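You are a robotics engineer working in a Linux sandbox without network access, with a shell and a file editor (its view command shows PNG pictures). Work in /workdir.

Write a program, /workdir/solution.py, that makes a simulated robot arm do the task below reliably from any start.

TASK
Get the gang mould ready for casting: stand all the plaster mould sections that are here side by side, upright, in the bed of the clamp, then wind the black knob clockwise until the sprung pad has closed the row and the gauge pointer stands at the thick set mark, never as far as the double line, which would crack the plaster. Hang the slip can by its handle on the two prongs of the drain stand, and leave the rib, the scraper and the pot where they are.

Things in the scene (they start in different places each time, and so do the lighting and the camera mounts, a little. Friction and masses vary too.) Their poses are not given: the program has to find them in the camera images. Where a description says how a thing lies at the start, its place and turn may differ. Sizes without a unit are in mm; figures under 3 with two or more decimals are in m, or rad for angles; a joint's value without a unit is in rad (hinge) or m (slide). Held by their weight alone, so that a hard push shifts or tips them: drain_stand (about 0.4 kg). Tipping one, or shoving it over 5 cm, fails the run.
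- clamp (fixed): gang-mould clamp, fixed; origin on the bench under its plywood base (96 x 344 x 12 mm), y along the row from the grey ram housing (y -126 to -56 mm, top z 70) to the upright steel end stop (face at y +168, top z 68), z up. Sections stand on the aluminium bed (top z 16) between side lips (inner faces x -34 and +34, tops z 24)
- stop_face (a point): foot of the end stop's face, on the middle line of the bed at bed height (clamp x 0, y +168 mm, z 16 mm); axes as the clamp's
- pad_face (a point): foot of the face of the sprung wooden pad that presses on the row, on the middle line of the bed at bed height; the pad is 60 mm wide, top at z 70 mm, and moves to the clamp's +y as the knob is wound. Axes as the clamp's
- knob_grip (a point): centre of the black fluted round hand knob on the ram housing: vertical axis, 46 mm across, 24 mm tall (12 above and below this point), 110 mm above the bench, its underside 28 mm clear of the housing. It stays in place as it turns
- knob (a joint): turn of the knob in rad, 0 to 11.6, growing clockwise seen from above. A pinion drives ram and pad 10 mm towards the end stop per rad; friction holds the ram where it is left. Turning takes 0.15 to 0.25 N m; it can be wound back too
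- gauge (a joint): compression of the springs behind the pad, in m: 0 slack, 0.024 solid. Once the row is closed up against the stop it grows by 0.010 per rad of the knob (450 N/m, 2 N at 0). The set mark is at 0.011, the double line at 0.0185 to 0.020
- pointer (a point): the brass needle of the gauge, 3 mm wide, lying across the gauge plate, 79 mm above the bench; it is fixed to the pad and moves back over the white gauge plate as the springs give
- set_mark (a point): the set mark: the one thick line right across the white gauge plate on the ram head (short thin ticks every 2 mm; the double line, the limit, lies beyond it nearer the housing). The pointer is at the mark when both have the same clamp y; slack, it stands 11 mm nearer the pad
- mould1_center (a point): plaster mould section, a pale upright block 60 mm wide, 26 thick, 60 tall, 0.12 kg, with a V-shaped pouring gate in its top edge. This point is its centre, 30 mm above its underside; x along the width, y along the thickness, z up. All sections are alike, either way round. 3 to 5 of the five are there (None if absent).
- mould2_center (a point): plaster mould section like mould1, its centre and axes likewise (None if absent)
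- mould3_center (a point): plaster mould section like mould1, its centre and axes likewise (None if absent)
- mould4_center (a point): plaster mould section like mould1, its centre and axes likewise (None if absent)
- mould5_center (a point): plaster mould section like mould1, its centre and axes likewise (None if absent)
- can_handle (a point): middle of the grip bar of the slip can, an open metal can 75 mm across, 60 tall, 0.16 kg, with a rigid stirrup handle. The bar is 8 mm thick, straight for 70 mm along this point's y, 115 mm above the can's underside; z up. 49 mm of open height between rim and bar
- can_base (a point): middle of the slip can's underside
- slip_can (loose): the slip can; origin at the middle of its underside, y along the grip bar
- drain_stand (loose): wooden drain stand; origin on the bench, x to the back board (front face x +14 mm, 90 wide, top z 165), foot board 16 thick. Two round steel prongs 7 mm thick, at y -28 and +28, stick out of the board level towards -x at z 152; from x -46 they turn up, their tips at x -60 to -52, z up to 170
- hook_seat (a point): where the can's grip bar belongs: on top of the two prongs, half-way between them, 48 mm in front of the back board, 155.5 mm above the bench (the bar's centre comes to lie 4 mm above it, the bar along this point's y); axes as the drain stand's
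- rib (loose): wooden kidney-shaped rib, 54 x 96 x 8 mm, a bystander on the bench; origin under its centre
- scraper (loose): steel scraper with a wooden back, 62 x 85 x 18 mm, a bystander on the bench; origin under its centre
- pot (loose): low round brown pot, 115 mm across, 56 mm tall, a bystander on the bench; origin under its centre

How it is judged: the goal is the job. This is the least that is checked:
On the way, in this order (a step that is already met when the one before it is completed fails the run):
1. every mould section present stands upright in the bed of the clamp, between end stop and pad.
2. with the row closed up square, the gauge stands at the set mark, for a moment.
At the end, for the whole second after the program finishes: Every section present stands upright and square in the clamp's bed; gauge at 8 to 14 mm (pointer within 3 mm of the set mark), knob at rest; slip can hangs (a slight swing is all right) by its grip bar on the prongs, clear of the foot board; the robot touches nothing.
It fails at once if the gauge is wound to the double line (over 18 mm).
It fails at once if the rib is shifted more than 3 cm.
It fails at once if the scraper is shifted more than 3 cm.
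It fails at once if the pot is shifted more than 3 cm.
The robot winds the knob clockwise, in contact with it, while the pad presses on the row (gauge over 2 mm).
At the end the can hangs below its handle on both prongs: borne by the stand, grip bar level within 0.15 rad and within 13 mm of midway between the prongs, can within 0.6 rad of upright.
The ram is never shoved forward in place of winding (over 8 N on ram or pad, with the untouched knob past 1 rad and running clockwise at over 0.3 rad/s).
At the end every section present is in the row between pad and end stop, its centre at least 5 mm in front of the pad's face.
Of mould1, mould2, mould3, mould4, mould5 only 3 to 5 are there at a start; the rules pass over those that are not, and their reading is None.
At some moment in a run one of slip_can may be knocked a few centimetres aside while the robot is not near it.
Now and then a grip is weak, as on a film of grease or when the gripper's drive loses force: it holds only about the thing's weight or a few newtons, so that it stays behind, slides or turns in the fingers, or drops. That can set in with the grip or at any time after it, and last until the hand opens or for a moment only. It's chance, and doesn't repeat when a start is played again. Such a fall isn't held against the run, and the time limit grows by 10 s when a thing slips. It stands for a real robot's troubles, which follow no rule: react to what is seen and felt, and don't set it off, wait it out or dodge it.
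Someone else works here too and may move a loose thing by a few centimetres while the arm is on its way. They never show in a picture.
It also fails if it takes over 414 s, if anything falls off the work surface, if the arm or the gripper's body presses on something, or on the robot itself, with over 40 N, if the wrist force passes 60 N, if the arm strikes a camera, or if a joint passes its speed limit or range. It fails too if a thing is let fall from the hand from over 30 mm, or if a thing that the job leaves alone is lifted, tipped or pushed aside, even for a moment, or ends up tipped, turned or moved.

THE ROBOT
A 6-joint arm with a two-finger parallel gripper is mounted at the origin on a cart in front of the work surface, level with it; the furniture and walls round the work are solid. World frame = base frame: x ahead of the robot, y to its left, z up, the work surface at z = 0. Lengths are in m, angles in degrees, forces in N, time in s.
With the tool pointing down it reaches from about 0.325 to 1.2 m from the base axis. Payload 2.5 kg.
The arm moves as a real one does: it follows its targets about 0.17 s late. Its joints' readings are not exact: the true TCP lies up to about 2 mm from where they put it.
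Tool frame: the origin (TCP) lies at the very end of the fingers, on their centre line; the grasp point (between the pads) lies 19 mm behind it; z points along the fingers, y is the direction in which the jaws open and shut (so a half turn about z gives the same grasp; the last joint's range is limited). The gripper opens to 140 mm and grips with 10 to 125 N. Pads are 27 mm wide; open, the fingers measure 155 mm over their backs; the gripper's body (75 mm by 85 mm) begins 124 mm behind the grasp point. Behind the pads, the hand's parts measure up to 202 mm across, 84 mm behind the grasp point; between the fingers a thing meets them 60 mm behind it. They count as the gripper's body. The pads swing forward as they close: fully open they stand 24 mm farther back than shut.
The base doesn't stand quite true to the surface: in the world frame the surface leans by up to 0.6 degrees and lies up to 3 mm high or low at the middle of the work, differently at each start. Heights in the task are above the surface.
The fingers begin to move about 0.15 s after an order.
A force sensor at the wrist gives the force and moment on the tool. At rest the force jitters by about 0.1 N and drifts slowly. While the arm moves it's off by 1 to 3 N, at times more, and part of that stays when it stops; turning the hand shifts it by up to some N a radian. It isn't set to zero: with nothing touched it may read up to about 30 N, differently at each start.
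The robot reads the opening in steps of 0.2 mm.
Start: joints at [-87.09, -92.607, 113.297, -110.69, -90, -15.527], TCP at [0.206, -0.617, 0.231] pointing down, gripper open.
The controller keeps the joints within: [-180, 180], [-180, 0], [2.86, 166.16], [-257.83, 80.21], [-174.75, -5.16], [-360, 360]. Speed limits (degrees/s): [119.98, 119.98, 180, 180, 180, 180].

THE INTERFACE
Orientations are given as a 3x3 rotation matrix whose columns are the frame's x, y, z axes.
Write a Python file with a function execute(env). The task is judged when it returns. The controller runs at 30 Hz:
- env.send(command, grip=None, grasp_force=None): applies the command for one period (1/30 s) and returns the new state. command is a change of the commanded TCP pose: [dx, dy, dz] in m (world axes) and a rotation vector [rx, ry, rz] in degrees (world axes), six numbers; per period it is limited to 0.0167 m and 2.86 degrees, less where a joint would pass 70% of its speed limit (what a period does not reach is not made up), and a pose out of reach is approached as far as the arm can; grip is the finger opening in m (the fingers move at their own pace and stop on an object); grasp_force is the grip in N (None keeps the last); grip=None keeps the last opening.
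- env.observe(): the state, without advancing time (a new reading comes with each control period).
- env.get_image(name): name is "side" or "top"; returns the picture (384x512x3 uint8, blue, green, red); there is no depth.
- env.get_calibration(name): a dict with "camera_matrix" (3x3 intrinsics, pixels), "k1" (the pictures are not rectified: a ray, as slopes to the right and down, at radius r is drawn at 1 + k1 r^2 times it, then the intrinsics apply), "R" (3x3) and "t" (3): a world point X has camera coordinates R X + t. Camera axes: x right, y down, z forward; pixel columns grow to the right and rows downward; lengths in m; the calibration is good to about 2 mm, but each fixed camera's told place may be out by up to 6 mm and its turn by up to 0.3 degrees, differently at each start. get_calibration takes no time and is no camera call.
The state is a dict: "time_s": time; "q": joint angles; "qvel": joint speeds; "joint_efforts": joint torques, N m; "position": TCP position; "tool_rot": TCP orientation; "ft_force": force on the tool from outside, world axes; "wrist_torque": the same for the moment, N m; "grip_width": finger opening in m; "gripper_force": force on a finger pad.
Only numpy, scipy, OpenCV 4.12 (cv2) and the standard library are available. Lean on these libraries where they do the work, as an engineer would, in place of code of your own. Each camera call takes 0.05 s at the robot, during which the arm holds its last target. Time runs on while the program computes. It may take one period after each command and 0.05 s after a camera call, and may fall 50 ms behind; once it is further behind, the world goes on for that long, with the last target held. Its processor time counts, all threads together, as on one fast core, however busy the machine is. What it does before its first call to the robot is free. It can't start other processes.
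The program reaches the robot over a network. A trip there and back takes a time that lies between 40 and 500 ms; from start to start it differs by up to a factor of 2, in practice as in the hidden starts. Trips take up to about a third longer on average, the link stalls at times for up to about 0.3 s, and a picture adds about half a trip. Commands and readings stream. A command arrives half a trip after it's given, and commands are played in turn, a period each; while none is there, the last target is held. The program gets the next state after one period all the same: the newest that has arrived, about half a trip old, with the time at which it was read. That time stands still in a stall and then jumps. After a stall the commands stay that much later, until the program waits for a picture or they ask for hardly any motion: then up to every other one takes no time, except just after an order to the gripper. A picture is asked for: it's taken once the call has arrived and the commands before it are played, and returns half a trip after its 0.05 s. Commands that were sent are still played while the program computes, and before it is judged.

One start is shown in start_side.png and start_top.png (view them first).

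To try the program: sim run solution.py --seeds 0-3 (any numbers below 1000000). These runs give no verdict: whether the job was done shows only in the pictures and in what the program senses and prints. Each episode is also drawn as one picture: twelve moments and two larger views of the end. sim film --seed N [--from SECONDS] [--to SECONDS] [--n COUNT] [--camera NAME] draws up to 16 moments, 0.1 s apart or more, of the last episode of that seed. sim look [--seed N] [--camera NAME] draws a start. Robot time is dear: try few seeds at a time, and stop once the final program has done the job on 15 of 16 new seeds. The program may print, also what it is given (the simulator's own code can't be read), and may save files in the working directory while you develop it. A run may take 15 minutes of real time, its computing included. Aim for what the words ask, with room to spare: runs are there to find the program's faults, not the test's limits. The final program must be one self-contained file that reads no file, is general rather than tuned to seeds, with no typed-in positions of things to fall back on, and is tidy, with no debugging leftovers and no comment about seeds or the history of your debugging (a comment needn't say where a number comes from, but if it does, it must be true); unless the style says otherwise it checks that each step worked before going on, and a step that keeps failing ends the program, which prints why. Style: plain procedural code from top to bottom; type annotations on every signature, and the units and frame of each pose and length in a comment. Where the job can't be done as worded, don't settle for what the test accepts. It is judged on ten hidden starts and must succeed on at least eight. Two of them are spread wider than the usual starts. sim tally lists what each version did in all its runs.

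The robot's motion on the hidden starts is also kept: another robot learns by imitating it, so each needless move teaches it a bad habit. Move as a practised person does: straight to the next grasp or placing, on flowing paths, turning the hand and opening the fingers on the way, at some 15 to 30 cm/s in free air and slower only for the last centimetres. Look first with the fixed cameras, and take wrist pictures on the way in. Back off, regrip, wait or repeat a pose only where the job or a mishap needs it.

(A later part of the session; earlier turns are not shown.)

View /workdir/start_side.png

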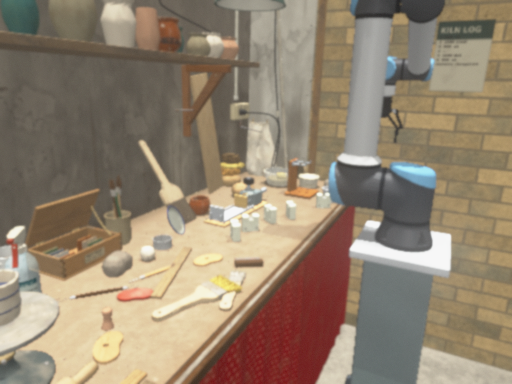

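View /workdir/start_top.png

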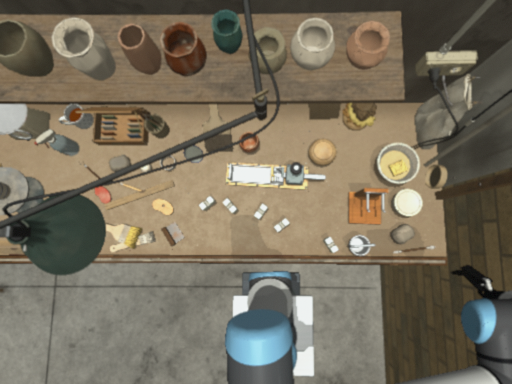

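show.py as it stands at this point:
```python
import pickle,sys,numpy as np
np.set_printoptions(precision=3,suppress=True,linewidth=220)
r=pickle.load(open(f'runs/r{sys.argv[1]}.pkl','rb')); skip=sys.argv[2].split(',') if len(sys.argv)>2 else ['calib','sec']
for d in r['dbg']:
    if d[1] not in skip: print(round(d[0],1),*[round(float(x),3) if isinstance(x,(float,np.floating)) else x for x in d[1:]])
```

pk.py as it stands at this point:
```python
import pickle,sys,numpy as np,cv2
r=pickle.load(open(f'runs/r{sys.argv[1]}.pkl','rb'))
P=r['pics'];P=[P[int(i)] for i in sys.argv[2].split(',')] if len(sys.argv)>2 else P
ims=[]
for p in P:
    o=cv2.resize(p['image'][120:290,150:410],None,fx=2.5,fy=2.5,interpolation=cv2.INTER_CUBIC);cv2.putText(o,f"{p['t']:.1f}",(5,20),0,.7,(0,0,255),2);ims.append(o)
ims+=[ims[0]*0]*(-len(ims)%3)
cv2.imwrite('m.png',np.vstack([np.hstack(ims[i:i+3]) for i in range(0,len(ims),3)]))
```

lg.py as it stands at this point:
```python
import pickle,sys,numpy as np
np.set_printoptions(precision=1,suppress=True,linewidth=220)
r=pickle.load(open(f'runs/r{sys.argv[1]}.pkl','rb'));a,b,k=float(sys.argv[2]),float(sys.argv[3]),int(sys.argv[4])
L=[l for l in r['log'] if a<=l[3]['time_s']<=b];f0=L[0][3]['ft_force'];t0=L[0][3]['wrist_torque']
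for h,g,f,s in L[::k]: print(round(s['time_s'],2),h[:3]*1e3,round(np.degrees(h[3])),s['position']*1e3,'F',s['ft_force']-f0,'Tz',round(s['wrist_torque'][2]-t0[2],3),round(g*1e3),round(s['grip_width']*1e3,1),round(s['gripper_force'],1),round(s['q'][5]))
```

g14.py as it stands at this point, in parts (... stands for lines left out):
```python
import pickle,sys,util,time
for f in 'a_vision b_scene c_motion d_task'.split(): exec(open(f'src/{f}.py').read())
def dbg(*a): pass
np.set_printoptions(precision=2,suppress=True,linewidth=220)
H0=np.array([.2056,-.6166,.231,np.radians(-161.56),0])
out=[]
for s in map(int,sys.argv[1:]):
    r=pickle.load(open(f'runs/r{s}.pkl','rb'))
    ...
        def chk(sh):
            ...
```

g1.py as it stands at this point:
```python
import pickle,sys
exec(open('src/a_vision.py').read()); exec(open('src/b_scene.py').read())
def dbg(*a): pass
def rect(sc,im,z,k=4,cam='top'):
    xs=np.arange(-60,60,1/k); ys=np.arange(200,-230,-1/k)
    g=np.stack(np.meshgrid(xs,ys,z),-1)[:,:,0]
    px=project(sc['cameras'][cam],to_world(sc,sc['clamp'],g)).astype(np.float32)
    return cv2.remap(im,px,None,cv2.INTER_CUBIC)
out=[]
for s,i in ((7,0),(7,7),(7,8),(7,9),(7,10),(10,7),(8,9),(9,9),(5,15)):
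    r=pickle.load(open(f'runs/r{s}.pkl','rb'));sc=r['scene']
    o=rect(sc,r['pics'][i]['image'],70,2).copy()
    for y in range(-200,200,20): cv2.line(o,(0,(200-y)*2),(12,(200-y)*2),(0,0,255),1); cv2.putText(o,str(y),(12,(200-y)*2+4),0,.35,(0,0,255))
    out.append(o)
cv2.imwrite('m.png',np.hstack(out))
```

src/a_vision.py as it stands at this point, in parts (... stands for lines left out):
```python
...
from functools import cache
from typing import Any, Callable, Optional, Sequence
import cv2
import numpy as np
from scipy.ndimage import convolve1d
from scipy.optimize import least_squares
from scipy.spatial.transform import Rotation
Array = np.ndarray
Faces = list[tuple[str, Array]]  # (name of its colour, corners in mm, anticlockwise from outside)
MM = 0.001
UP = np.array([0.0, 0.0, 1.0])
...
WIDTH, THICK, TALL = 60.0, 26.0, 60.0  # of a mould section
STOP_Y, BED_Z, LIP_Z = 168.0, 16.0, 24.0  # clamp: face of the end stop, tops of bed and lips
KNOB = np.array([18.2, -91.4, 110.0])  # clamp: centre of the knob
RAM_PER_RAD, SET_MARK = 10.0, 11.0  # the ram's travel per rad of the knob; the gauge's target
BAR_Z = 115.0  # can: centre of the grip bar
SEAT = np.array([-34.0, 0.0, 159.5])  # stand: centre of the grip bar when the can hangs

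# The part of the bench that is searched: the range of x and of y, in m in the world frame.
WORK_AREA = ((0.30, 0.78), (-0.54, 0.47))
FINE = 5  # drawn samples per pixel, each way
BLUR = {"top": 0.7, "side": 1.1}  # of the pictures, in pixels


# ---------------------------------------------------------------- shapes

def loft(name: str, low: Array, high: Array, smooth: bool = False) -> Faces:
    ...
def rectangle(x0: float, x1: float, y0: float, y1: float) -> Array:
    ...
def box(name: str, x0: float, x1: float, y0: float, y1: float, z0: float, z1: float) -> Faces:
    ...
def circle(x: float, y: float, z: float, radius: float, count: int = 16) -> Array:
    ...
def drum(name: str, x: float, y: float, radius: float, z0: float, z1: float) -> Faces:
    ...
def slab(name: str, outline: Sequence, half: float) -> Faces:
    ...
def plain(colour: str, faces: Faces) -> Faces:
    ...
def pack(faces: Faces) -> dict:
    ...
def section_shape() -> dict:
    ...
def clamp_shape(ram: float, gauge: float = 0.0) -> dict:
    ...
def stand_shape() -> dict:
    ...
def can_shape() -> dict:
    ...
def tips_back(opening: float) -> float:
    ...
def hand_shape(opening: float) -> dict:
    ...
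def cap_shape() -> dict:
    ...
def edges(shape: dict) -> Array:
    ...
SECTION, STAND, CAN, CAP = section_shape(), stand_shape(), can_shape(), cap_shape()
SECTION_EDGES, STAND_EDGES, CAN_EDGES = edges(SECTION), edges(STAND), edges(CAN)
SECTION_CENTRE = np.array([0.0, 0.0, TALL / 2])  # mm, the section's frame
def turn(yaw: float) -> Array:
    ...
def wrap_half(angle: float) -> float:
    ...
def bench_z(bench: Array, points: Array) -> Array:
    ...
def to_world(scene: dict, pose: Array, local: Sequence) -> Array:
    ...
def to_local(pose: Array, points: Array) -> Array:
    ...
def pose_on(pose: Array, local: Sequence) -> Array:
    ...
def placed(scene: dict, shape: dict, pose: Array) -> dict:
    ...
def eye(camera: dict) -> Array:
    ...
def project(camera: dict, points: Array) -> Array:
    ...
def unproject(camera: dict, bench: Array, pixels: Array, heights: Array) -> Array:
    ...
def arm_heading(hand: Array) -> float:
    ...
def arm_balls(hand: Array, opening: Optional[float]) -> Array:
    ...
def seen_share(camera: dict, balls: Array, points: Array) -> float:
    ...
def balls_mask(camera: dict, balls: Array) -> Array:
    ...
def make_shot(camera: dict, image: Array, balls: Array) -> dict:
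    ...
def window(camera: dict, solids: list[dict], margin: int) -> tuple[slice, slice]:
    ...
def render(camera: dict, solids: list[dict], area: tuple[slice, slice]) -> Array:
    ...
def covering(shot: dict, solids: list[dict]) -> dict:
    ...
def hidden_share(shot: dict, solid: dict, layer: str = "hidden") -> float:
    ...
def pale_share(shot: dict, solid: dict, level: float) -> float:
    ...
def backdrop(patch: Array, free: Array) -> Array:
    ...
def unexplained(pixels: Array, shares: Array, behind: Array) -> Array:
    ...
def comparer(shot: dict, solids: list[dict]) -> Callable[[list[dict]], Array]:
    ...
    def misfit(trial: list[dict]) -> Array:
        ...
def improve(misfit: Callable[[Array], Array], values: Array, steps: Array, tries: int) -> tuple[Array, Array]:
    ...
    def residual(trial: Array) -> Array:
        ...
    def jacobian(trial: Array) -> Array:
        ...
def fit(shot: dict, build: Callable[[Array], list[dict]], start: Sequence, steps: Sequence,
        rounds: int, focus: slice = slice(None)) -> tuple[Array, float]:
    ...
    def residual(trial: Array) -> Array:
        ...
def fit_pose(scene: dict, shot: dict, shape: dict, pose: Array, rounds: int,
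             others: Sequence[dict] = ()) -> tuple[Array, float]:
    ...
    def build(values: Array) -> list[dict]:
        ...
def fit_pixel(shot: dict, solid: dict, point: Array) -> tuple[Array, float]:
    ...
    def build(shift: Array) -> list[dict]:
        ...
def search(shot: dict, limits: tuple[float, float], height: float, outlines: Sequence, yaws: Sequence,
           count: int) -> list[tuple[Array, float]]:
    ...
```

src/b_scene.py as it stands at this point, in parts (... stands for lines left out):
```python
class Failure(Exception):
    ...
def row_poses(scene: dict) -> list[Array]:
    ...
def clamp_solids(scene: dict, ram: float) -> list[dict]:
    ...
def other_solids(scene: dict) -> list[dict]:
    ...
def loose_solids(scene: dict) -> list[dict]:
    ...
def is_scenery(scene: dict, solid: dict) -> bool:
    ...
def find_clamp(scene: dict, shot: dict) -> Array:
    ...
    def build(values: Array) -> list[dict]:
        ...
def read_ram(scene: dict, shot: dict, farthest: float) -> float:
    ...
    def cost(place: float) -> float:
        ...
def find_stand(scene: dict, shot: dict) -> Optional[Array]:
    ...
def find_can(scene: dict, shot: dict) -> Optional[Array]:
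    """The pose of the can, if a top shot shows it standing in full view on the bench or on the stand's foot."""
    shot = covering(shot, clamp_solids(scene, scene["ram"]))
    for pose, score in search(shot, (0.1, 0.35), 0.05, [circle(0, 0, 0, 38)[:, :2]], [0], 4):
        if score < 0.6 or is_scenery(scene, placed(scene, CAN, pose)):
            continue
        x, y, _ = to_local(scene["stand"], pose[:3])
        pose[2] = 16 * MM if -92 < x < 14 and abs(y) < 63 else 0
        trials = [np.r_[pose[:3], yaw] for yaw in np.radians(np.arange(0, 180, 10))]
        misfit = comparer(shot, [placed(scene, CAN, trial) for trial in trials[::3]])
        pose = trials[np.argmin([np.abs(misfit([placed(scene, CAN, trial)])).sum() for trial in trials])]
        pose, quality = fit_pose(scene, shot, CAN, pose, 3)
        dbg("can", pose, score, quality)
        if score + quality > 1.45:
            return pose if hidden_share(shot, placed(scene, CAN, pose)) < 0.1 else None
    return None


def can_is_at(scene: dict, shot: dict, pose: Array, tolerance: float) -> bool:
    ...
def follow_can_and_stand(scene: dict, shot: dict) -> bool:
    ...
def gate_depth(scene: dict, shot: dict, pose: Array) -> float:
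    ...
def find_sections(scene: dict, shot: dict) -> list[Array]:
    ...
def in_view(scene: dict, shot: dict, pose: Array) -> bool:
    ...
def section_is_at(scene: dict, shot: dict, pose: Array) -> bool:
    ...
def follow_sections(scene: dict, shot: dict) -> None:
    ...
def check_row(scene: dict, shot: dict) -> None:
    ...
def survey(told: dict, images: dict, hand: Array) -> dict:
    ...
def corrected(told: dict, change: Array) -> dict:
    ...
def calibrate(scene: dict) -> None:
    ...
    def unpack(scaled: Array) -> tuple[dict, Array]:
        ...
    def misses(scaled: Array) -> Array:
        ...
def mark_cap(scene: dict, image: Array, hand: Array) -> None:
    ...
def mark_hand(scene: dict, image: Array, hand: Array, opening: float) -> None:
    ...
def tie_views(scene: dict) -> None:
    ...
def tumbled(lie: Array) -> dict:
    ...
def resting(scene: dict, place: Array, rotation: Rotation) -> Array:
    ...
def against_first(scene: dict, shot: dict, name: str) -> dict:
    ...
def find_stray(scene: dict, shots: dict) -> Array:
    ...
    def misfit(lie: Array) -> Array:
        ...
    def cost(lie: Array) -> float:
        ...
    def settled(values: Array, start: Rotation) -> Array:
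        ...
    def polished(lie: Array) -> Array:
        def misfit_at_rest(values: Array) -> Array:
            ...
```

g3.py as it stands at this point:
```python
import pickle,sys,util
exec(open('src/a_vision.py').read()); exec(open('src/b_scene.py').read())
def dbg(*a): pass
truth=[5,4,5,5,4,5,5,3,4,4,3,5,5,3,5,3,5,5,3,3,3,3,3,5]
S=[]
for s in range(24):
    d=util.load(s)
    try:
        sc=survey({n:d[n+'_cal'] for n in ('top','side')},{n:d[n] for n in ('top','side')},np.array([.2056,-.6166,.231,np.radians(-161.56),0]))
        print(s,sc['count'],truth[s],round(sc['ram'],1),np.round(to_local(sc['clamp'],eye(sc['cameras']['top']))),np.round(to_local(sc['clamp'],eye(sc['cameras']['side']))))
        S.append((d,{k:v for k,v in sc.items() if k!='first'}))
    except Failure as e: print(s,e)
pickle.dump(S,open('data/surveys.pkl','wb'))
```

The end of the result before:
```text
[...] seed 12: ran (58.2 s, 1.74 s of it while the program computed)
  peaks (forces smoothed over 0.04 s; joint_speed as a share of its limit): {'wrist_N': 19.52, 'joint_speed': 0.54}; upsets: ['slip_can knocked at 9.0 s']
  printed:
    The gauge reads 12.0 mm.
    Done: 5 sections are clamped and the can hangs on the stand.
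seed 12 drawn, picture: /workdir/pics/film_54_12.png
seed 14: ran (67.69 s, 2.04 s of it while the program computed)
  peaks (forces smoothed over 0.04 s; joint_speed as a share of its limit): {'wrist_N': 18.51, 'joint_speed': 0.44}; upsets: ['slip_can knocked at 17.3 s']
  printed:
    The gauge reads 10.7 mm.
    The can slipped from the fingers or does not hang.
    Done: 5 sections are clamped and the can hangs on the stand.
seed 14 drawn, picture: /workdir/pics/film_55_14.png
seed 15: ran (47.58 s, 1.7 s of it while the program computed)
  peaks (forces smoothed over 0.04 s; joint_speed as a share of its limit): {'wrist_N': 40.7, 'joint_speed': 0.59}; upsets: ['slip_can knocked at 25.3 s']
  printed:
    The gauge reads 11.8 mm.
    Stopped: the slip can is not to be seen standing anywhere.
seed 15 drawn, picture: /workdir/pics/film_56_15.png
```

```bash
cd /workdir && python3 show.py 14 | tail -22; echo; python3 show.py 15 | tail -22; python3 show.py 11 | grep -E "check|grasp|carry|knob|wound"; python3 pk.py 15 0,6,7,8
```

View /workdir/m.png

View /workdir/pics/film_55_14.png

```text
43.5 row [0.603 0.657] -0.214 0.833 0.189
43.5 row [-1.477  1.36 ] -0.29 0.837 0.224
43.5 row [-0.303  3.799] 6.924 0.82 0.22
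43.5 row [-1.79  -0.448] -2.518 0.796 0.373
43.5 stand [ 0.176 -0.072  0.    -0.042]
43.5 can [ 0.487 -0.412  0.     2.286] 0.862 0.838
43.5 canmove [ 12.843 -42.737   0.      0.628]
46.2 knob 45.571 [-8.172  0.374  8.482] 3.806 [ 0.682  0.011  0.09  -2.992  0.   ]
50.1 wound [-0.138 -2.131]
53.3 cap [ 0.362 -0.536] 0.976
53.3 stand [ 0.345 -0.166  0.     0.24 ]
53.3 can [ 0.487 -0.406  0.     2.798] 0.627 0.899
53.3 canpale 0.978
53.3 canat [ 0.064  0.107 -0.002] 0.914
57.1 brake 57.075 [ 0.471 -1.205  0.164] 1.145
58.9 cap [ 0.197 -0.463] 0.981
58.9 stand [ 0.004 -0.223  0.     0.161]
58.9 can [ 0.485 -0.411  0.     2.424] 0.868 0.75
58.9 canmove [-5.818 -7.46   0.     7.923]
65.3 cap [-0.353 -0.164] 0.985
65.3 canpale 0.928
65.3 canat [3.278 0.343 0.012] 0.877

14.3 hand [0.264 0.036] 0.949
14.3 check [-0.053 -0.376] 0.948 1.0
14.3 grasp [ 0.424  0.093  0.026 -1.995  0.   ] 84.0 36.462
16.6 carry 0.074
21.8 hand [0.054 0.276] 0.914
21.8 check [ 0.138 -0.011] 0.935 1.0
21.8 grasp [ 0.437 -0.037  0.026 -1.719  0.   ] 84.0 83.703
24.1 carry 0.075
29.3 cap [-0.485 -0.183] 0.969
29.3 row [0.012 1.087] 6.019 0.906 0.291
29.3 row [0.436 1.35 ] 0.549 0.918 0.279
29.3 row [-1.447  4.598] -0.588 0.929 0.275
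29.3 stand [ 0.133 -0.117  0.     0.008]
29.3 canpale 0.0
32.0 knob 46.258 [-12.188 -15.138  10.456] 9.164 [ 0.605 -0.047  0.087  1.205  0.   ]
39.9 wound [ 0.647 -2.441]
42.9 cap [ 0.011 -0.029] 0.97
42.9 stand [ 0.135 -0.145  0.    -0.076]
42.9 canpale 0.0
45.1 cap [ 0.287 -0.344] 0.981
45.1 stand [ 0.146 -0.078  0.     0.025]
45.1 canpale 0.003
5.2 check [0.222 0.23 ] 0.98 1.0
5.2 grasp [ 0.435 -0.102  0.027 -2.405  0.   ] 84.0 35.695
9.1 carry 0.12
14.5 check [-0.005  0.108] 0.955 1.0
14.5 grasp [ 0.5    0.091  0.026 -2.609  0.   ] 84.0 23.931
17.0 carry 0.074
21.6 check [-0.272  0.642] 0.975 1.0
21.6 grasp [ 0.423  0.351  0.026 -4.164  0.   ] 84.0 28.609
24.4 carry 0.074
29.2 check [-0.035  0.047] 0.985 1.0
29.2 grasp [ 0.405  0.261  0.026 -4.412  0.   ] 84.0 108.537
31.8 carry 0.074
37.7 check [-0.073  0.239] 0.982 1.0
37.7 grasp [ 0.371 -0.231  0.028 -4.84   0.   ] 69.0 0.693
51.9 grasp [ 0.423  0.224  0.026 -1.098  0.   ] 84.0 83.851
55.9 carry 0.075
63.2 knob 45.342 [-2.593  0.532  3.333] 4.458 [ 0.622 -0.008  0.088 -0.188  0.   ]
67.7 wound [0.034 0.78 ]
```

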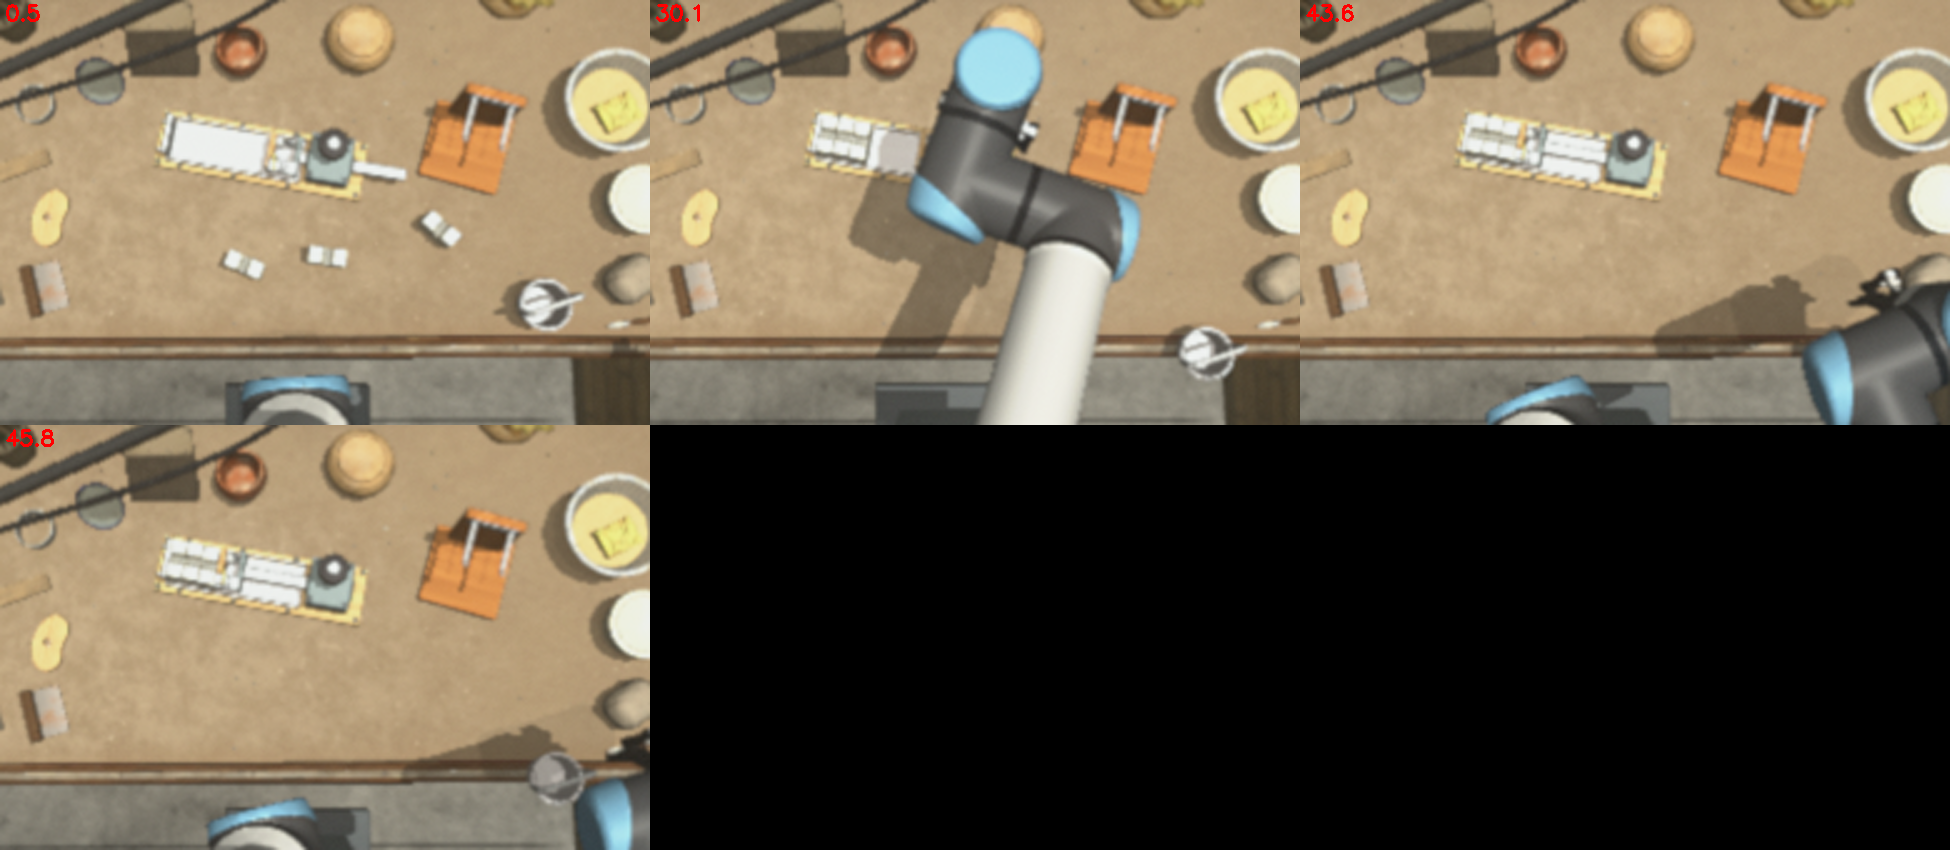

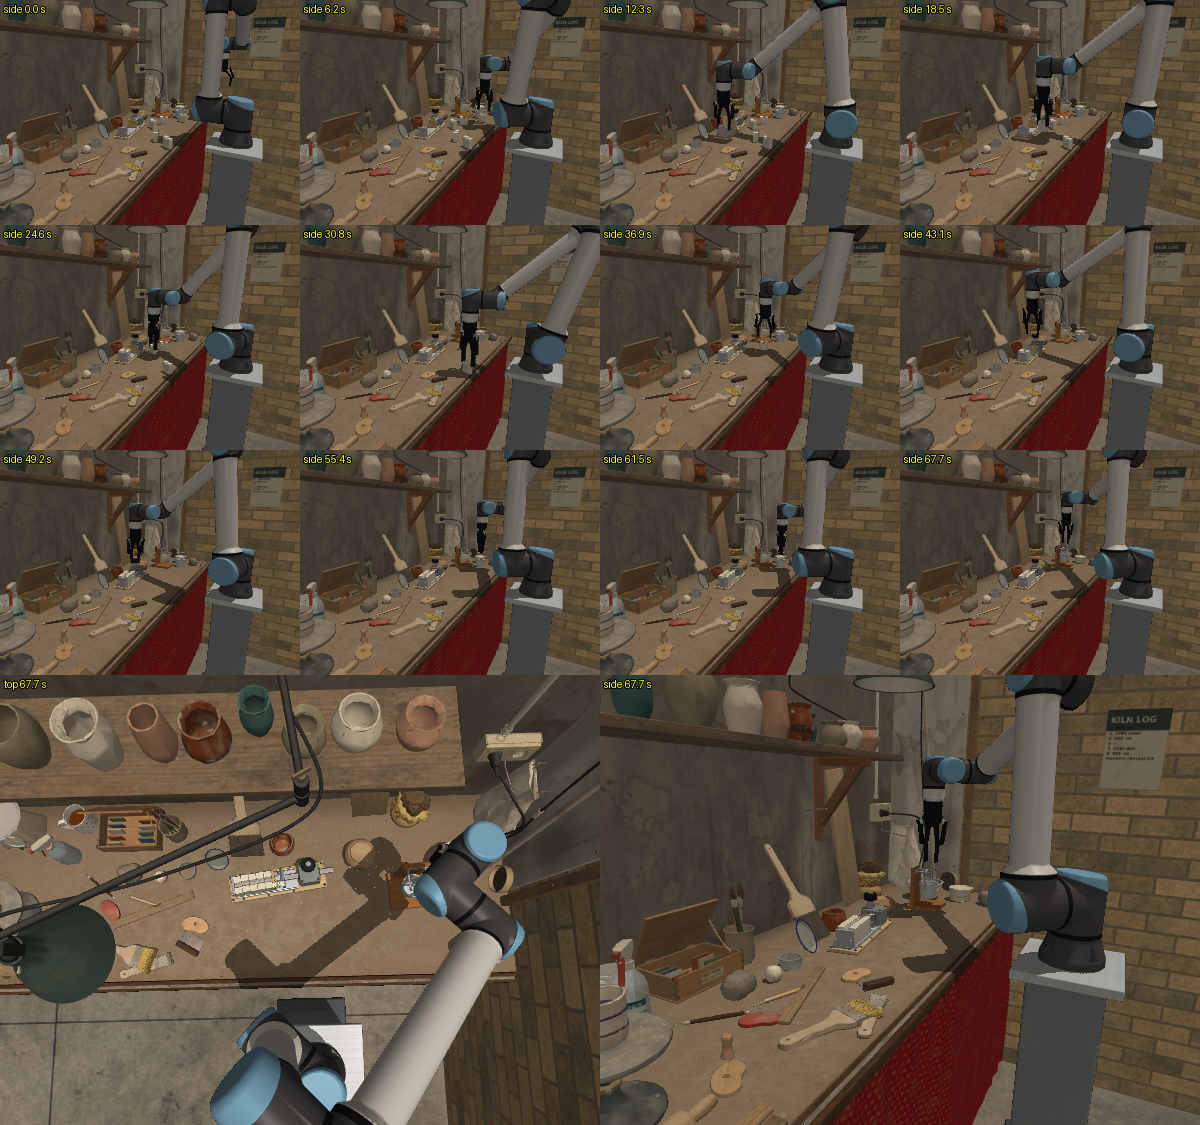

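```bash
cd /workdir && python3 lg.py 14 54.8 57.6 3; python3 show.py 11 | sed -n '/^37.7/,/^55/p'; python3 lg.py 15 31.6 32.3 1; python3 pk.py 11 0,8,9
```

View /workdir/m.png

```text
54.82 [ 486.3 -410.7  115. ] -409 [ 486.7 -411.4  143.1] F [0. 0. 0.] Tz 0.0 44 44.0 0.0 263
54.91 [ 486.3 -410.6  104.6] -409 [ 486.7 -411.3  143.1] F [ 0.1  0.  -0.1] Tz 0.008 44 44.0 0.0 263
54.98 [ 486.3 -410.6   99.3] -409 [ 486.7 -411.3  143. ] F [0.  0.1 0.1] Tz -0.003 44 44.0 0.0 263
54.98 [ 486.3 -410.6   98.3] -409 [ 486.7 -411.3  143. ] F [0.  0.1 0.1] Tz -0.003 44 44.0 0.0 263
55.14 [ 486.3 -410.6   98.3] -409 [ 486.8 -411.4  139.3] F [-1.1 -0.3  1.2] Tz -0.002 0 44.0 0.0 263
55.24 [ 486.3 -410.6   98.3] -409 [ 486.6 -411.2  131.2] F [0.1 0.4 0.1] Tz 0.004 0 44.0 0.0 263
55.41 [ 486.3 -410.6   98.3] -409 [ 486.2 -410.5  117.9] F [ 0.1  0.2 -0.5] Tz -0.002 0 44.0 0.0 263
55.48 [ 486.3 -410.6   98.3] -409 [ 486.3 -410.7  114.9] F [1.1 0.1 0.4] Tz -0.001 0 44.0 0.0 263
55.62 [ 486.3 -410.6   98.3] -409 [ 486.3 -410.6  105.4] F [-0.  -0.4 -0.2] Tz -0.001 0 44.0 0.0 263
55.73 [ 486.3 -410.6   98.3] -409 [ 486.2 -410.5  100.8] F [-0.1 -0.  -0.6] Tz -0.0 0 44.0 0.0 263
55.82 [ 486.3 -410.6   98.3] -409 [ 486.2 -410.5   99.1] F [-0.   0.1 -0.1] Tz -0.004 0 44.0 0.0 263
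55.9 [ 486.3 -410.6   98.3] -409 [ 486.2 -410.6   98.6] F [ 0.3  0.1 -0.2] Tz 0.0 0 25.9 0.0 263
56.0 [ 486.3 -410.6   98.3] -409 [ 486.3 -410.7   98.4] F [-0.1  0.   1.2] Tz -0.003 0 7.1 13.7 263
56.12 [ 486.3 -410.6   98.3] -409 [ 486.3 -410.7   98.4] F [-0.3  0.6  2.2] Tz -0.004 0 7.1 13.9 263
56.21 [ 486.3 -410.6   99.1] -409 [ 486.3 -410.7   98.4] F [ 0.2 -0.1  0.4] Tz 0.005 0 7.6 6.9 263
56.31 [ 486.3 -410.6  104.2] -409 [ 486.3 -410.7   98.4] F [ 0.2 -0.2  0.6] Tz -0.008 0 7.6 5.1 263
56.42 [ 486.3 -410.6  114.3] -409 [ 486.3 -410.7   98.3] F [ 0.2 -0.1  0.6] Tz -0.01 0 7.6 5.1 263
56.51 [ 487.4 -409.1  125.5] -408 [ 486.3 -410.7   98.3] F [ 0.2 -0.2  0.5] Tz 0.0 0 7.6 5.1 263
56.61 [ 491.8 -403.2  134.5] -403 [ 486.3 -410.7   98.3] F [ 0.2 -0.1  0.6] Tz 0.009 0 7.6 5.1 263
56.69 [ 498.9 -393.6  141.7] -396 [ 486.3 -410.7   98.4] F [ 0.1 -0.2 -0.5] Tz 0.005 0 7.6 5.0 263
56.79 [ 506.4 -383.4  148.6] -388 [ 486.2 -410.5   99.4] F [ 0.  -0.1 -1.1] Tz 0.0 0 7.6 4.9 263
56.92 [ 514.  -373.2  155.4] -380 [ 486.1 -410.4  106.2] F [ 0.4 -0.4 -0.2] Tz 0.002 0 7.6 4.4 263
57.01 [ 521.5 -363.   162.3] -373 [ 486.4 -410.2  113.8] F [ 0.3 -0.6  0. ] Tz -0.006 0 7.6 3.9 263
57.12 [ 529.1 -352.9  169. ] -365 [ 488.7 -407.5  125.5] F [ 0.3 -1.3  0.5] Tz 0.002 0 0.0 0.0 261
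57.23 [ 532.5 -348.7  171.9] -362 [ 493.3 -401.4  134.2] F [ 0.1 -1.5  0.5] Tz 0.007 0 0.0 0.0 257
57.25 [ 532.5 -348.7  171.9] -362 [ 494.8 -399.4  136.1] F [ 0.4 -2.   0.1] Tz 0.011 36 0.0 0.0 255
57.34 [ 532.5 -348.7  171.9] -362 [ 500.9 -391.1  142.9] F [ 0.4  0.3 -0.4] Tz 0.015 36 0.0 0.0 250
57.51 [ 532.5 -348.7  171.9] -362 [ 513.1 -374.5  154.5] F [0.5 1.6 1.3] Tz 0.021 36 0.0 0.0 239
37.7 hand [-0.234  0.449] 0.792
37.7 check [-0.073  0.239] 0.982 1.0
37.7 grasp [ 0.371 -0.231  0.028 -4.84   0.   ] 69.0 0.693
37.7 aside [ 0.371 -0.231  0.025 -3.269 -0.   ] 26.0 0.0 [ 0.423  0.225  0.028 -2.654  0.   ]
49.2 asided True 25.648
51.9 cap [-0.376 -0.079] 0.963
51.9 grasp [ 0.423  0.224  0.026 -1.098  0.   ] 84.0 83.851
55.9 carry 0.075
31.6 [605.2 -46.8  86.6] 69 [605.1 -46.7  92.9] F [0. 0. 0.] Tz 0.0 0 70.1 0.0 -180
31.63 [605.2 -46.8  86.6] 69 [605.  -46.7  91.1] F [-0.8  0.3  0.2] Tz -0.008 0 70.1 0.0 -180
31.67 [605.2 -46.8  86.6] 69 [605.  -46.7  89.7] F [-0.5  0.3 -0.1] Tz -0.003 0 70.1 0.0 -180
31.7 [605.2 -46.8  86.6] 69 [605.  -46.7  88.7] F [-0.6  0.1  0. ] Tz -0.003 0 70.1 0.0 -180
31.74 [605.2 -46.8  86.6] 69 [605.  -46.7  87.9] F [-0.4  0.3  0.2] Tz -0.008 0 70.1 0.0 -180
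31.77 [605.2 -46.8  86.6] 69 [605.1 -46.7  87.4] F [-0.4  0.5  0.3] Tz -0.004 0 70.1 0.0 -180
31.81 [605.2 -46.8  86.6] 69 [605.1 -46.8  87.2] F [-0.2  0.5  0.4] Tz -0.006 0 67.8 0.0 -180
31.84 [605.2 -46.8  86.6] 69 [605.2 -46.7  87. ] F [-0.2  0.4  0.6] Tz 0.003 0 60.0 0.0 -180
31.87 [605.2 -46.8  86.6] 69 [605.2 -46.8  86.9] F [-0.4  0.3  0.5] Tz -0.0 0 53.8 0.0 -180
31.89 [605.2 -46.8  86.6] 69 [605.2 -46.9  86.8] F [-12.1 -20.5  17.2] Tz -0.102 0 48.5 10.5 -180
31.93 [605.2 -46.8  86.6] 69 [605.1 -47.7  87. ] F [-12.1 -15.   11.5] Tz -0.167 0 47.2 9.1 -180
31.96 [605.2 -46.8  86.6] 69 [605.1 -48.   87. ] F [-12.2 -14.3  11.6] Tz -0.181 0 46.5 9.0 -180
31.99 [605.2 -46.8  86.6] 69 [605. -48.  87.] F [-12.4 -14.3  11.7] Tz -0.184 0 46.3 8.9 -180
32.02 [605.2 -46.8  86.6] 69 [605.1 -48.1  87.1] F [-12.2 -14.2  11.8] Tz -0.177 0 46.3 8.9 -180
32.05 [605.2 -46.8  86.6] 69 [605.1 -48.1  87.1] F [-12.2 -14.2  11.7] Tz -0.17 0 46.3 8.9 -180
32.08 [605.2 -46.8  86.6] 69 [605.  -48.1  87.1] F [-12.  -14.2  11.8] Tz -0.175 0 46.3 8.9 -180
32.12 [605.  -47.   86.6] 69 [605.1 -48.1  87.1] F [-12.2 -14.1  11.8] Tz -0.181 0 46.3 8.9 -180
32.15 [604.9 -47.2  86.6] 69 [605.1 -48.1  87.1] F [-12.1 -14.1  11.8] Tz -0.173 0 46.3 8.9 -180
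32.21 [604.8 -47.4  86.6] 69 [605.1 -48.2  87.1] F [-12.2 -14.2  11.8] Tz -0.183 0 46.3 8.9 -180
32.24 [604.7 -47.6  86.6] 69 [605.  -48.1  87. ] F [-12.1 -14.1  11.8] Tz -0.174 0 46.3 8.9 -180
32.27 [604.7 -47.8  86.6] 69 [605.1 -48.1  87. ] F [-12.2 -14.1  11.9] Tz -0.176 0 46.3 8.9 -180
32.3 [604.6 -48.   86.6] 69 [605.1 -48.1  87.1] F [-12.1 -14.1  11.8] Tz -0.172 0 46.3 8.9 -180
32.3 [604.6 -48.2  86.6] 69 [605.1 -48.1  87.1] F [-12.1 -14.1  11.8] Tz -0.172 0 46.3 8.9 -180
32.3 [604.6 -48.3  86.6] 69 [605.1 -48.1  87.1] F [-12.1 -14.1  11.8] Tz -0.172 0 46.3 8.9 -180
```

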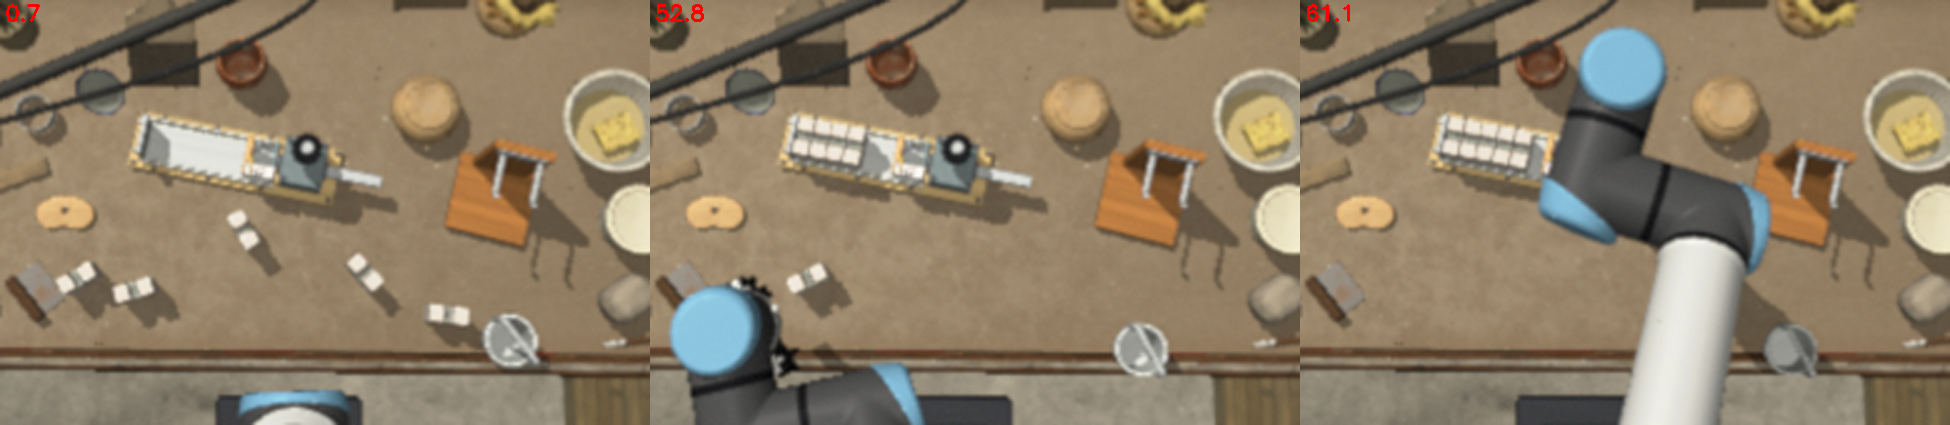

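```bash
cd /workdir && export OMP_NUM_THREADS=1 OPENBLAS_NUM_THREADS=1; for s in 3 5 7 8 9 10 11 12 13 14 15; do python3 show.py $s | grep wound | head -1; done | paste -sd' '
cat > g18.py <<'E'
import pickle,sys,util,time
for f in 'a_vision b_scene c_motion d_task'.split(): exec(open(f'src/{f}.py').read())
def dbg(*a):
    if a[0]=='can': print('   ',*a)
np.set_printoptions(precision=3,suppress=True,linewidth=220)
H0=np.array([.2056,-.6166,.231,np.radians(-161.56),0])
for s in map(int,sys.argv[1:]):
    r=pickle.load(open(f'runs/r{s}.pkl','rb'));P=r['pics']
    print(s);sc=survey({p['name']:p['cal'] for p in P[:2]},{p['name']:p['image'] for p in P[:2]},H0)
    for k,p in enumerate(P[2:],2):
        if p['name']=='top':
            sc['row']=p['scene']['row'];sc['ram']=p['scene']['ram']
            print('  ',k,find_can(sc,make_shot(sc['cameras']['top'],p['image'],arm_balls(p['hand'],p['opening']))))
E
python3 - <<'E'
def sub(p,a,b):
    s=open(p).read(); assert s.count(a)==1,(p,a,s.count(a)); open(p,'w').write(s.replace(a,b))
A,B,C,D=[f'src/{f}.py' for f in 'a_vision b_scene c_motion d_task'.split()]
sub(A,'WORK_AREA = ((0.30, 0.78)','WORK_AREA = ((0.26, 0.78)')
sub(B,'''    for pose, score in search(shot, (0.1, 0.35), 0.05, [circle(0, 0, 0, 38)[:, :2]], [0], 4):
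''','''    doubtful = scene["first"]["top"].get("scenery", False)  # such as the floor, which a can at the bench's edge overhangs
    levelled = {**shot, "paleness": np.where(doubtful, np.minimum(shot["paleness"], 0.16), shot["paleness"])}
    for pose, score in search(levelled, (0.1, 0.35), 0.05, [circle(0, 0, 0, 38)[:, :2]], [0], 4):
        dbg("can", pose, score, "cand")
''')
E
python3 g18.py 15 7 11; python3 g3.py | cut -c1-14 | paste -sd'|'
```

```text
45.8 wound [0.393 1.546] 67.1 wound [-0.696  1.292] 38.5 wound [-1.74 -0.97] 49.1 wound [ 0.915 -0.324] 46.5 wound [ 1.035 -0.731] 39.8 wound [ 0.828 -3.251] 67.7 wound [0.034 0.78 ] 46.8 wound [-0.737 -1.209] 42.7 wound [-0.435 -0.357] 50.1 wound [-0.138 -2.131] 39.9 wound [ 0.647 -2.441]
15
    can [ 0.359 -0.372  0.     0.   ] 0.9005167484283447 cand
    can [ 0.36  -0.368  0.     0.317] 0.9005167484283447 0.8829084949209706
    can [ 0.365 -0.375  0.     0.   ] 0.79170161485672 cand
    can [ 0.36  -0.37   0.     0.307] 0.79170161485672 0.8636437753557522
   2 None
    can [0.722 0.33  0.    0.   ] 0.675422728061676 cand
    can [ 0.29  -0.384  0.     0.   ] 0.6650233268737793 cand
    can [ 0.289 -0.383  0.     2.086] 0.6650233268737793 0.7999446033874849
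   6 [ 0.289 -0.383  0.     2.086]
    can [0.722 0.33  0.    0.   ] 0.6773998737335205 cand
    can [0.392 0.402 0.    0.   ] 0.433584064245224 cand
    can [ 0.512 -0.51   0.     0.   ] 0.40762412548065186 cand
    can [ 0.506 -0.54   0.     0.   ] 0.3770638704299927 cand
   7 None
    can [0.722 0.33  0.    0.   ] 0.6776711940765381 cand
    can [ 0.29  -0.384  0.     0.   ] 0.5956671237945557 cand
    can [ 0.293 -0.408  0.     0.   ] 0.4440414607524872 cand
    can [0.392 0.402 0.    0.   ] 0.4399152994155884 cand
   8 None
7
    can [ 0.35  -0.306  0.     0.   ] 0.9240601658821106 cand
    can [ 0.35  -0.303  0.     2.937] 0.9240601658821106 0.9151422919867018
    can [ 0.35  -0.306  0.     0.   ] 0.9233715534210205 cand
    can [ 0.35  -0.303  0.     2.942] 0.9233715534210205 0.9140821054509891
   2 [ 0.35  -0.303  0.     2.942]
    can [ 0.302 -0.288  0.     0.   ] 0.7415847778320312 cand
    can [ 0.296 -0.285  0.    -0.179] 0.7415847778320312 0.8880117623237739
   6 [ 0.296 -0.285  0.    -0.179]
    can [ 0.296 -0.276  0.     0.   ] 0.6671783924102783 cand
    can [ 0.297 -0.285  0.     0.426] 0.6671783924102783 0.6758699006379117
    can [0.728 0.33  0.    0.   ] 0.5433094501495361 cand
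    can [ 0.317 -0.288  0.     0.   ] 0.4746966063976288 cand
    can [0.41 0.39 0.   0.  ] 0.4442775845527649 cand
   7 None
    can [ 0.524 -0.264  0.     0.   ] 0.6727660894393921 cand
    can [ 0.521 -0.267  0.016  1.718] 0.6727660894393921 0.8868956403365627
   8 None
11
    can [ 0.323 -0.327  0.     0.   ] 0.8761745691299438 cand
    can [ 0.326 -0.326  0.     2.224] 0.8761745691299438 0.8303879705830641
    can [ 0.326 -0.327  0.     0.   ] 0.8772948980331421 cand
    can [ 0.326 -0.327  0.     2.193] 0.8772948980331421 0.8369846635554603
   2 [ 0.326 -0.327  0.     2.193]
    can [ 0.311 -0.297  0.     0.   ] 0.8898719549179077 cand
    can [ 0.312 -0.297  0.     2.035] 0.8898719549179077 0.803029084562555
   8 [ 0.312 -0.297  0.     2.035]
    can [ 0.311 -0.297  0.     0.   ] 0.9027335047721863 cand
    can [ 0.312 -0.295  0.     2.05 ] 0.9027335047721863 0.9133887499206063
   9 [ 0.312 -0.295  0.     2.05 ]
    can [0.716 0.324 0.    0.   ] 0.6569010019302368 cand
    can [ 0.32  -0.288  0.     0.   ] 0.588743269443512 cand
    can [0.398 0.408 0.    0.   ] 0.42833051085472107 cand
    can [ 0.332 -0.267  0.     0.   ] 0.42596355080604553 cand
   10 None
    can [0.716 0.324 0.    0.   ] 0.6547830700874329 cand
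    can [ 0.56  -0.318  0.     0.   ] 0.5988613367080688 cand
    can [ 0.584 -0.312  0.     0.   ] 0.4746231436729431 cand
    can [0.398 0.408 0.    0.   ] 0.4336245059967041 cand
   11 None
0 5 5 10.8 [-2|1 4 4 5.8 [-20|2 5 5 7.5 [-23|3 5 5 2.1 [-23|4 4 4 8.1 [-23|5 5 5 3.0 [-25|6 5 5 9.3 [-21|7 3 3 4.9 [-19|8 4 4 11.1 [-2|9 4 4 7.4 [-24|10 3 3 9.7 [-2|11 5 5 4.4 [-2|12 5 5 5.3 [-2|13 3 3 1.7 [-1|14 5 5 10.8 [-|15 3 3 10.0 [-|16 5 5 8.7 [-2|17 5 5 3.3 [-2|18 3 3 13.5 [-|19 3 3 4.9 [-2|20 3 3 6.4 [-2|21 3 3 11.2 [-|22 3 3 6.7 [-2|23 5 5 8.2 [-1
```

```bash
cd /workdir && export OMP_NUM_THREADS=1 OPENBLAS_NUM_THREADS=1; cat > g19.py <<'E'
import pickle,sys,util,time
for f in 'a_vision b_scene c_motion d_task'.split(): exec(open(f'src/{f}.py').read())
def dbg(*a): pass
H0=np.array([.2056,-.6166,.231,np.radians(-161.56),0])
cases=[]
for s,ks in ((15,(6,8)),(7,(6,7)),(11,(8,9)),(9,(5,8,9)),(14,(8,9,10)),(12,(8,9)),(8,(8,9)),(10,(6,7)),(13,(7,8))):
    r=pickle.load(open(f'runs/r{s}.pkl','rb'));P=r['pics']
    sc=survey({p['name']:p['cal'] for p in P[:2]},{p['name']:p['image'] for p in P[:2]},H0)
    tops=[k for k,p in enumerate(P) if p['name']=='top']
    for k in [0]+[k for k in tops[2:-1]]:
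        p=P[k]
        shot=sc['first']['top'] if k==0 else make_shot(sc['cameras']['top'],p['image'],arm_balls(p['hand'],p['opening']))
        lv={**shot,'paleness':np.where(sc['first']['top']['scenery'],np.minimum(shot['paleness'],.16),shot['paleness'])}
        c=[(q,z) for q,z in search(lv,(0.1,0.35),0.05,[circle(0,0,0,38)[:,:2]],[0],4) if np.linalg.norm(q[:2]-sc['can'][:2])<.09 and z>.55]
        if c and hidden_share(shot,placed(sc,CAN,c[0][0]))<.35: cases.append((s,k,sc,shot,c[0][0]))
pickle.dump(cases,open('data/cans.pkl','wb'))
ims=[]
for s,k,sc,shot,q in cases:
    u,v=project(shot['camera'],to_world(sc,q,(0,0,70))).astype(int)
    o=cv2.resize(shot['raw'][v-22:v+22,u-22:u+22].astype(np.uint8),None,fx=5,fy=5,interpolation=cv2.INTER_CUBIC);cv2.putText(o,f'{s}/{k}',(3,15),0,.6,(0,0,255),2);ims.append(o)
ims+=[ims[0]*0]*(-len(ims)%8)
cv2.imwrite('m.png',np.vstack([np.hstack(ims[i:i+8]) for i in range(0,len(ims),8)]))
E
python3 g19.py
```

View /workdir/m.png

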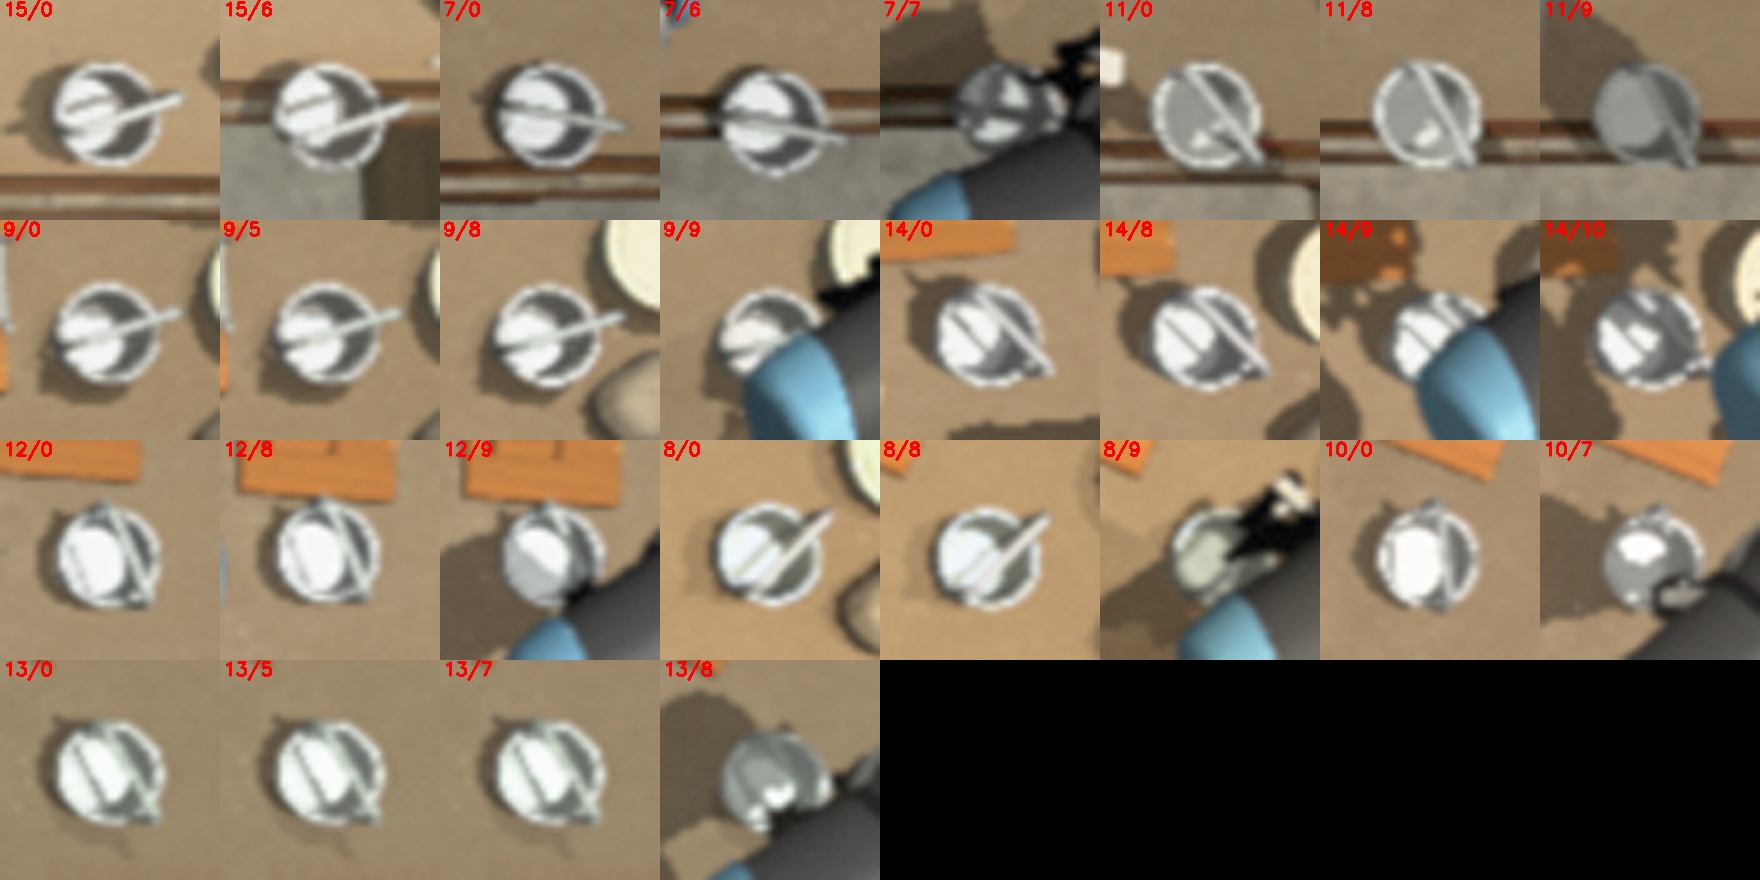

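```bash
cd /workdir && export OMP_NUM_THREADS=1 OPENBLAS_NUM_THREADS=1; cat > g20.py <<'E'
import pickle,sys,util,time
for f in 'a_vision b_scene c_motion d_task'.split(): exec(open(f'src/{f}.py').read())
def dbg(*a): pass
np.set_printoptions(precision=2,suppress=True,linewidth=250)
H0=np.array([.2056,-.6166,.231,np.radians(-161.56),0])
cases=[c for c in pickle.load(open('data/cans.pkl','rb')) if c[1] and hidden_share(c[3],placed(c[2],CAN,c[4]))<.12]
for s,(d,sc) in enumerate(pickle.load(open('data/surveys.pkl','rb'))):
    shot=make_shot(sc['cameras']['top'],d['top'],arm_balls(H0,140))
    cases.append((s,0,sc,shot,[q for q,z in search(shot,(0.1,0.35),0.05,[circle(0,0,0,38)[:,:2]],[0],4) if np.linalg.norm(q[:2]-sc['can'][:2])<.02][0]))
def mk(legs_plain,rim):
    lip, brim = circle(0, 0, 60, 34.5), circle(0, 0, 60, 37.5)
    faces = ([("floor", circle(0, 0, 4, 35))] + loft("inside", lip, circle(0, 0, 4, 33), smooth=True)[:-2]
             + loft("outside", circle(0, 0, 0, 36), brim, smooth=True)[:-1] + loft("rim", brim, lip, smooth=True)[:-2])
    legs=box("leg", -3, 3, -44,-38, 50, 112)+box("leg", -3, 3, 38,44, 50, 112); bar=box("bar", -3.5, 3.5, -42, 42, BAR_Z - 3.5, BAR_Z + 3.5)
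    if legs_plain==1: h=plain('leg',legs)+plain('bar',bar)
    elif legs_plain==2: h=plain('bar',legs+bar)
    elif legs_plain==3: h=plain('leg',legs)+plain('rim side 0',bar)
    else: h=legs+bar
    return pack(faces+h)
Y=np.radians(np.arange(0,180,7.5))
for name,shape,pre,raw in (('old',mk(0,0),0,0),('p1',mk(1,0),0,0),('p1pre',mk(1,0),1,0),('p2pre',mk(2,0),1,0),('p3pre',mk(3,0),1,0),('p1pre raw',mk(1,0),1,1),('p3pre raw',mk(3,0),1,1)):
    out=[]
    for s,k,sc,shot,q in cases:
        q=q.copy()
        if pre:
            body={**shape};n=len(shape['starts'])-18;body.update(starts=shape['starts'][:n],ends=shape['ends'][:n],colours=shape['colours'][:n],points=shape['points'][:shape['ends'][n-1]])
            q[:2]=fit(shot,lambda v:[placed(sc,body,np.r_[v,0,0])],q[:2],[1.2*MM]*2,2)[0]
        if raw: shot={**shot,'colour':shot['raw']}
        T=[np.r_[q[:3],y] for y in Y]
        m=comparer(shot,[placed(sc,shape,t) for t in T[::3]])
        c=np.array([np.abs(m([placed(sc,shape,t)])).sum() for t in T])
        near=abs(wrap_half(Y-sc['can'][3]))<.25;far=abs(wrap_half(Y-sc['can'][3]))>.4
        out.append(100*(c[far].min()/c[near].min()-1))
    print(name,np.round(out).astype(int))
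print([(s,k) for s,k,*_ in cases][:16])
E
python3 g20.py
```

```text
old [ 4  9 12 15 13  6 14 -1 15  8 23 23 23 19 10  7 24 14 22 24 17 26 13 18  4 38 23 18 16 17 22 17 17  6 14 23 11]
p1 [ 4 10  9 15 13  4 13 -2 15  6 24 24 24 19 10  7 26 17 22 27 17 28 13 23  5 38 24 18 15 17 22 18 15  6 13 22  9]
p1pre [12 23  9 21 15  9 14 -1 26  7 26 28 26 27 16 12 26 20 21 34 29 26 13 22  4 12 26 20 19 22 28 18 23  7  0 33  6]
p2pre [10 21  9 17 11  5  6 -2 15  4 15 12 11 27 12  9 20  8  9 21 23 14 11 12  2  4 11  6 10 16 19 11 13  9 -1 23 10]
p3pre [18 16 11 21 29 22 22 -1 24  7 21 24 23 27 19 10 21 19 23 28 25 21 27 23 13 12 24 27 27 20 23 14 20  9  3 30  7]
p1pre raw [ 8 25  6 22 10  0  8 -4 23  5 23 23 21 24 12  9 22 15 18 26 29 19  3 15  3  9 21  8 13 20 27 14 20 -2 -2 31  0]
p3pre raw [16 17  6 24 25 13 12 -7 23  6 20 16 16 18 16  9 18 13 19 26 22 20 19 15  8  8 16 13 22 20 22  5 15 -2  4 31  0]
[(15, 6), (7, 6), (11, 8), (11, 9), (9, 5), (9, 8), (14, 8), (14, 10), (12, 8), (12, 9), (8, 8), (13, 5), (13, 7), (0, 0), (1, 0), (2, 0)]
```

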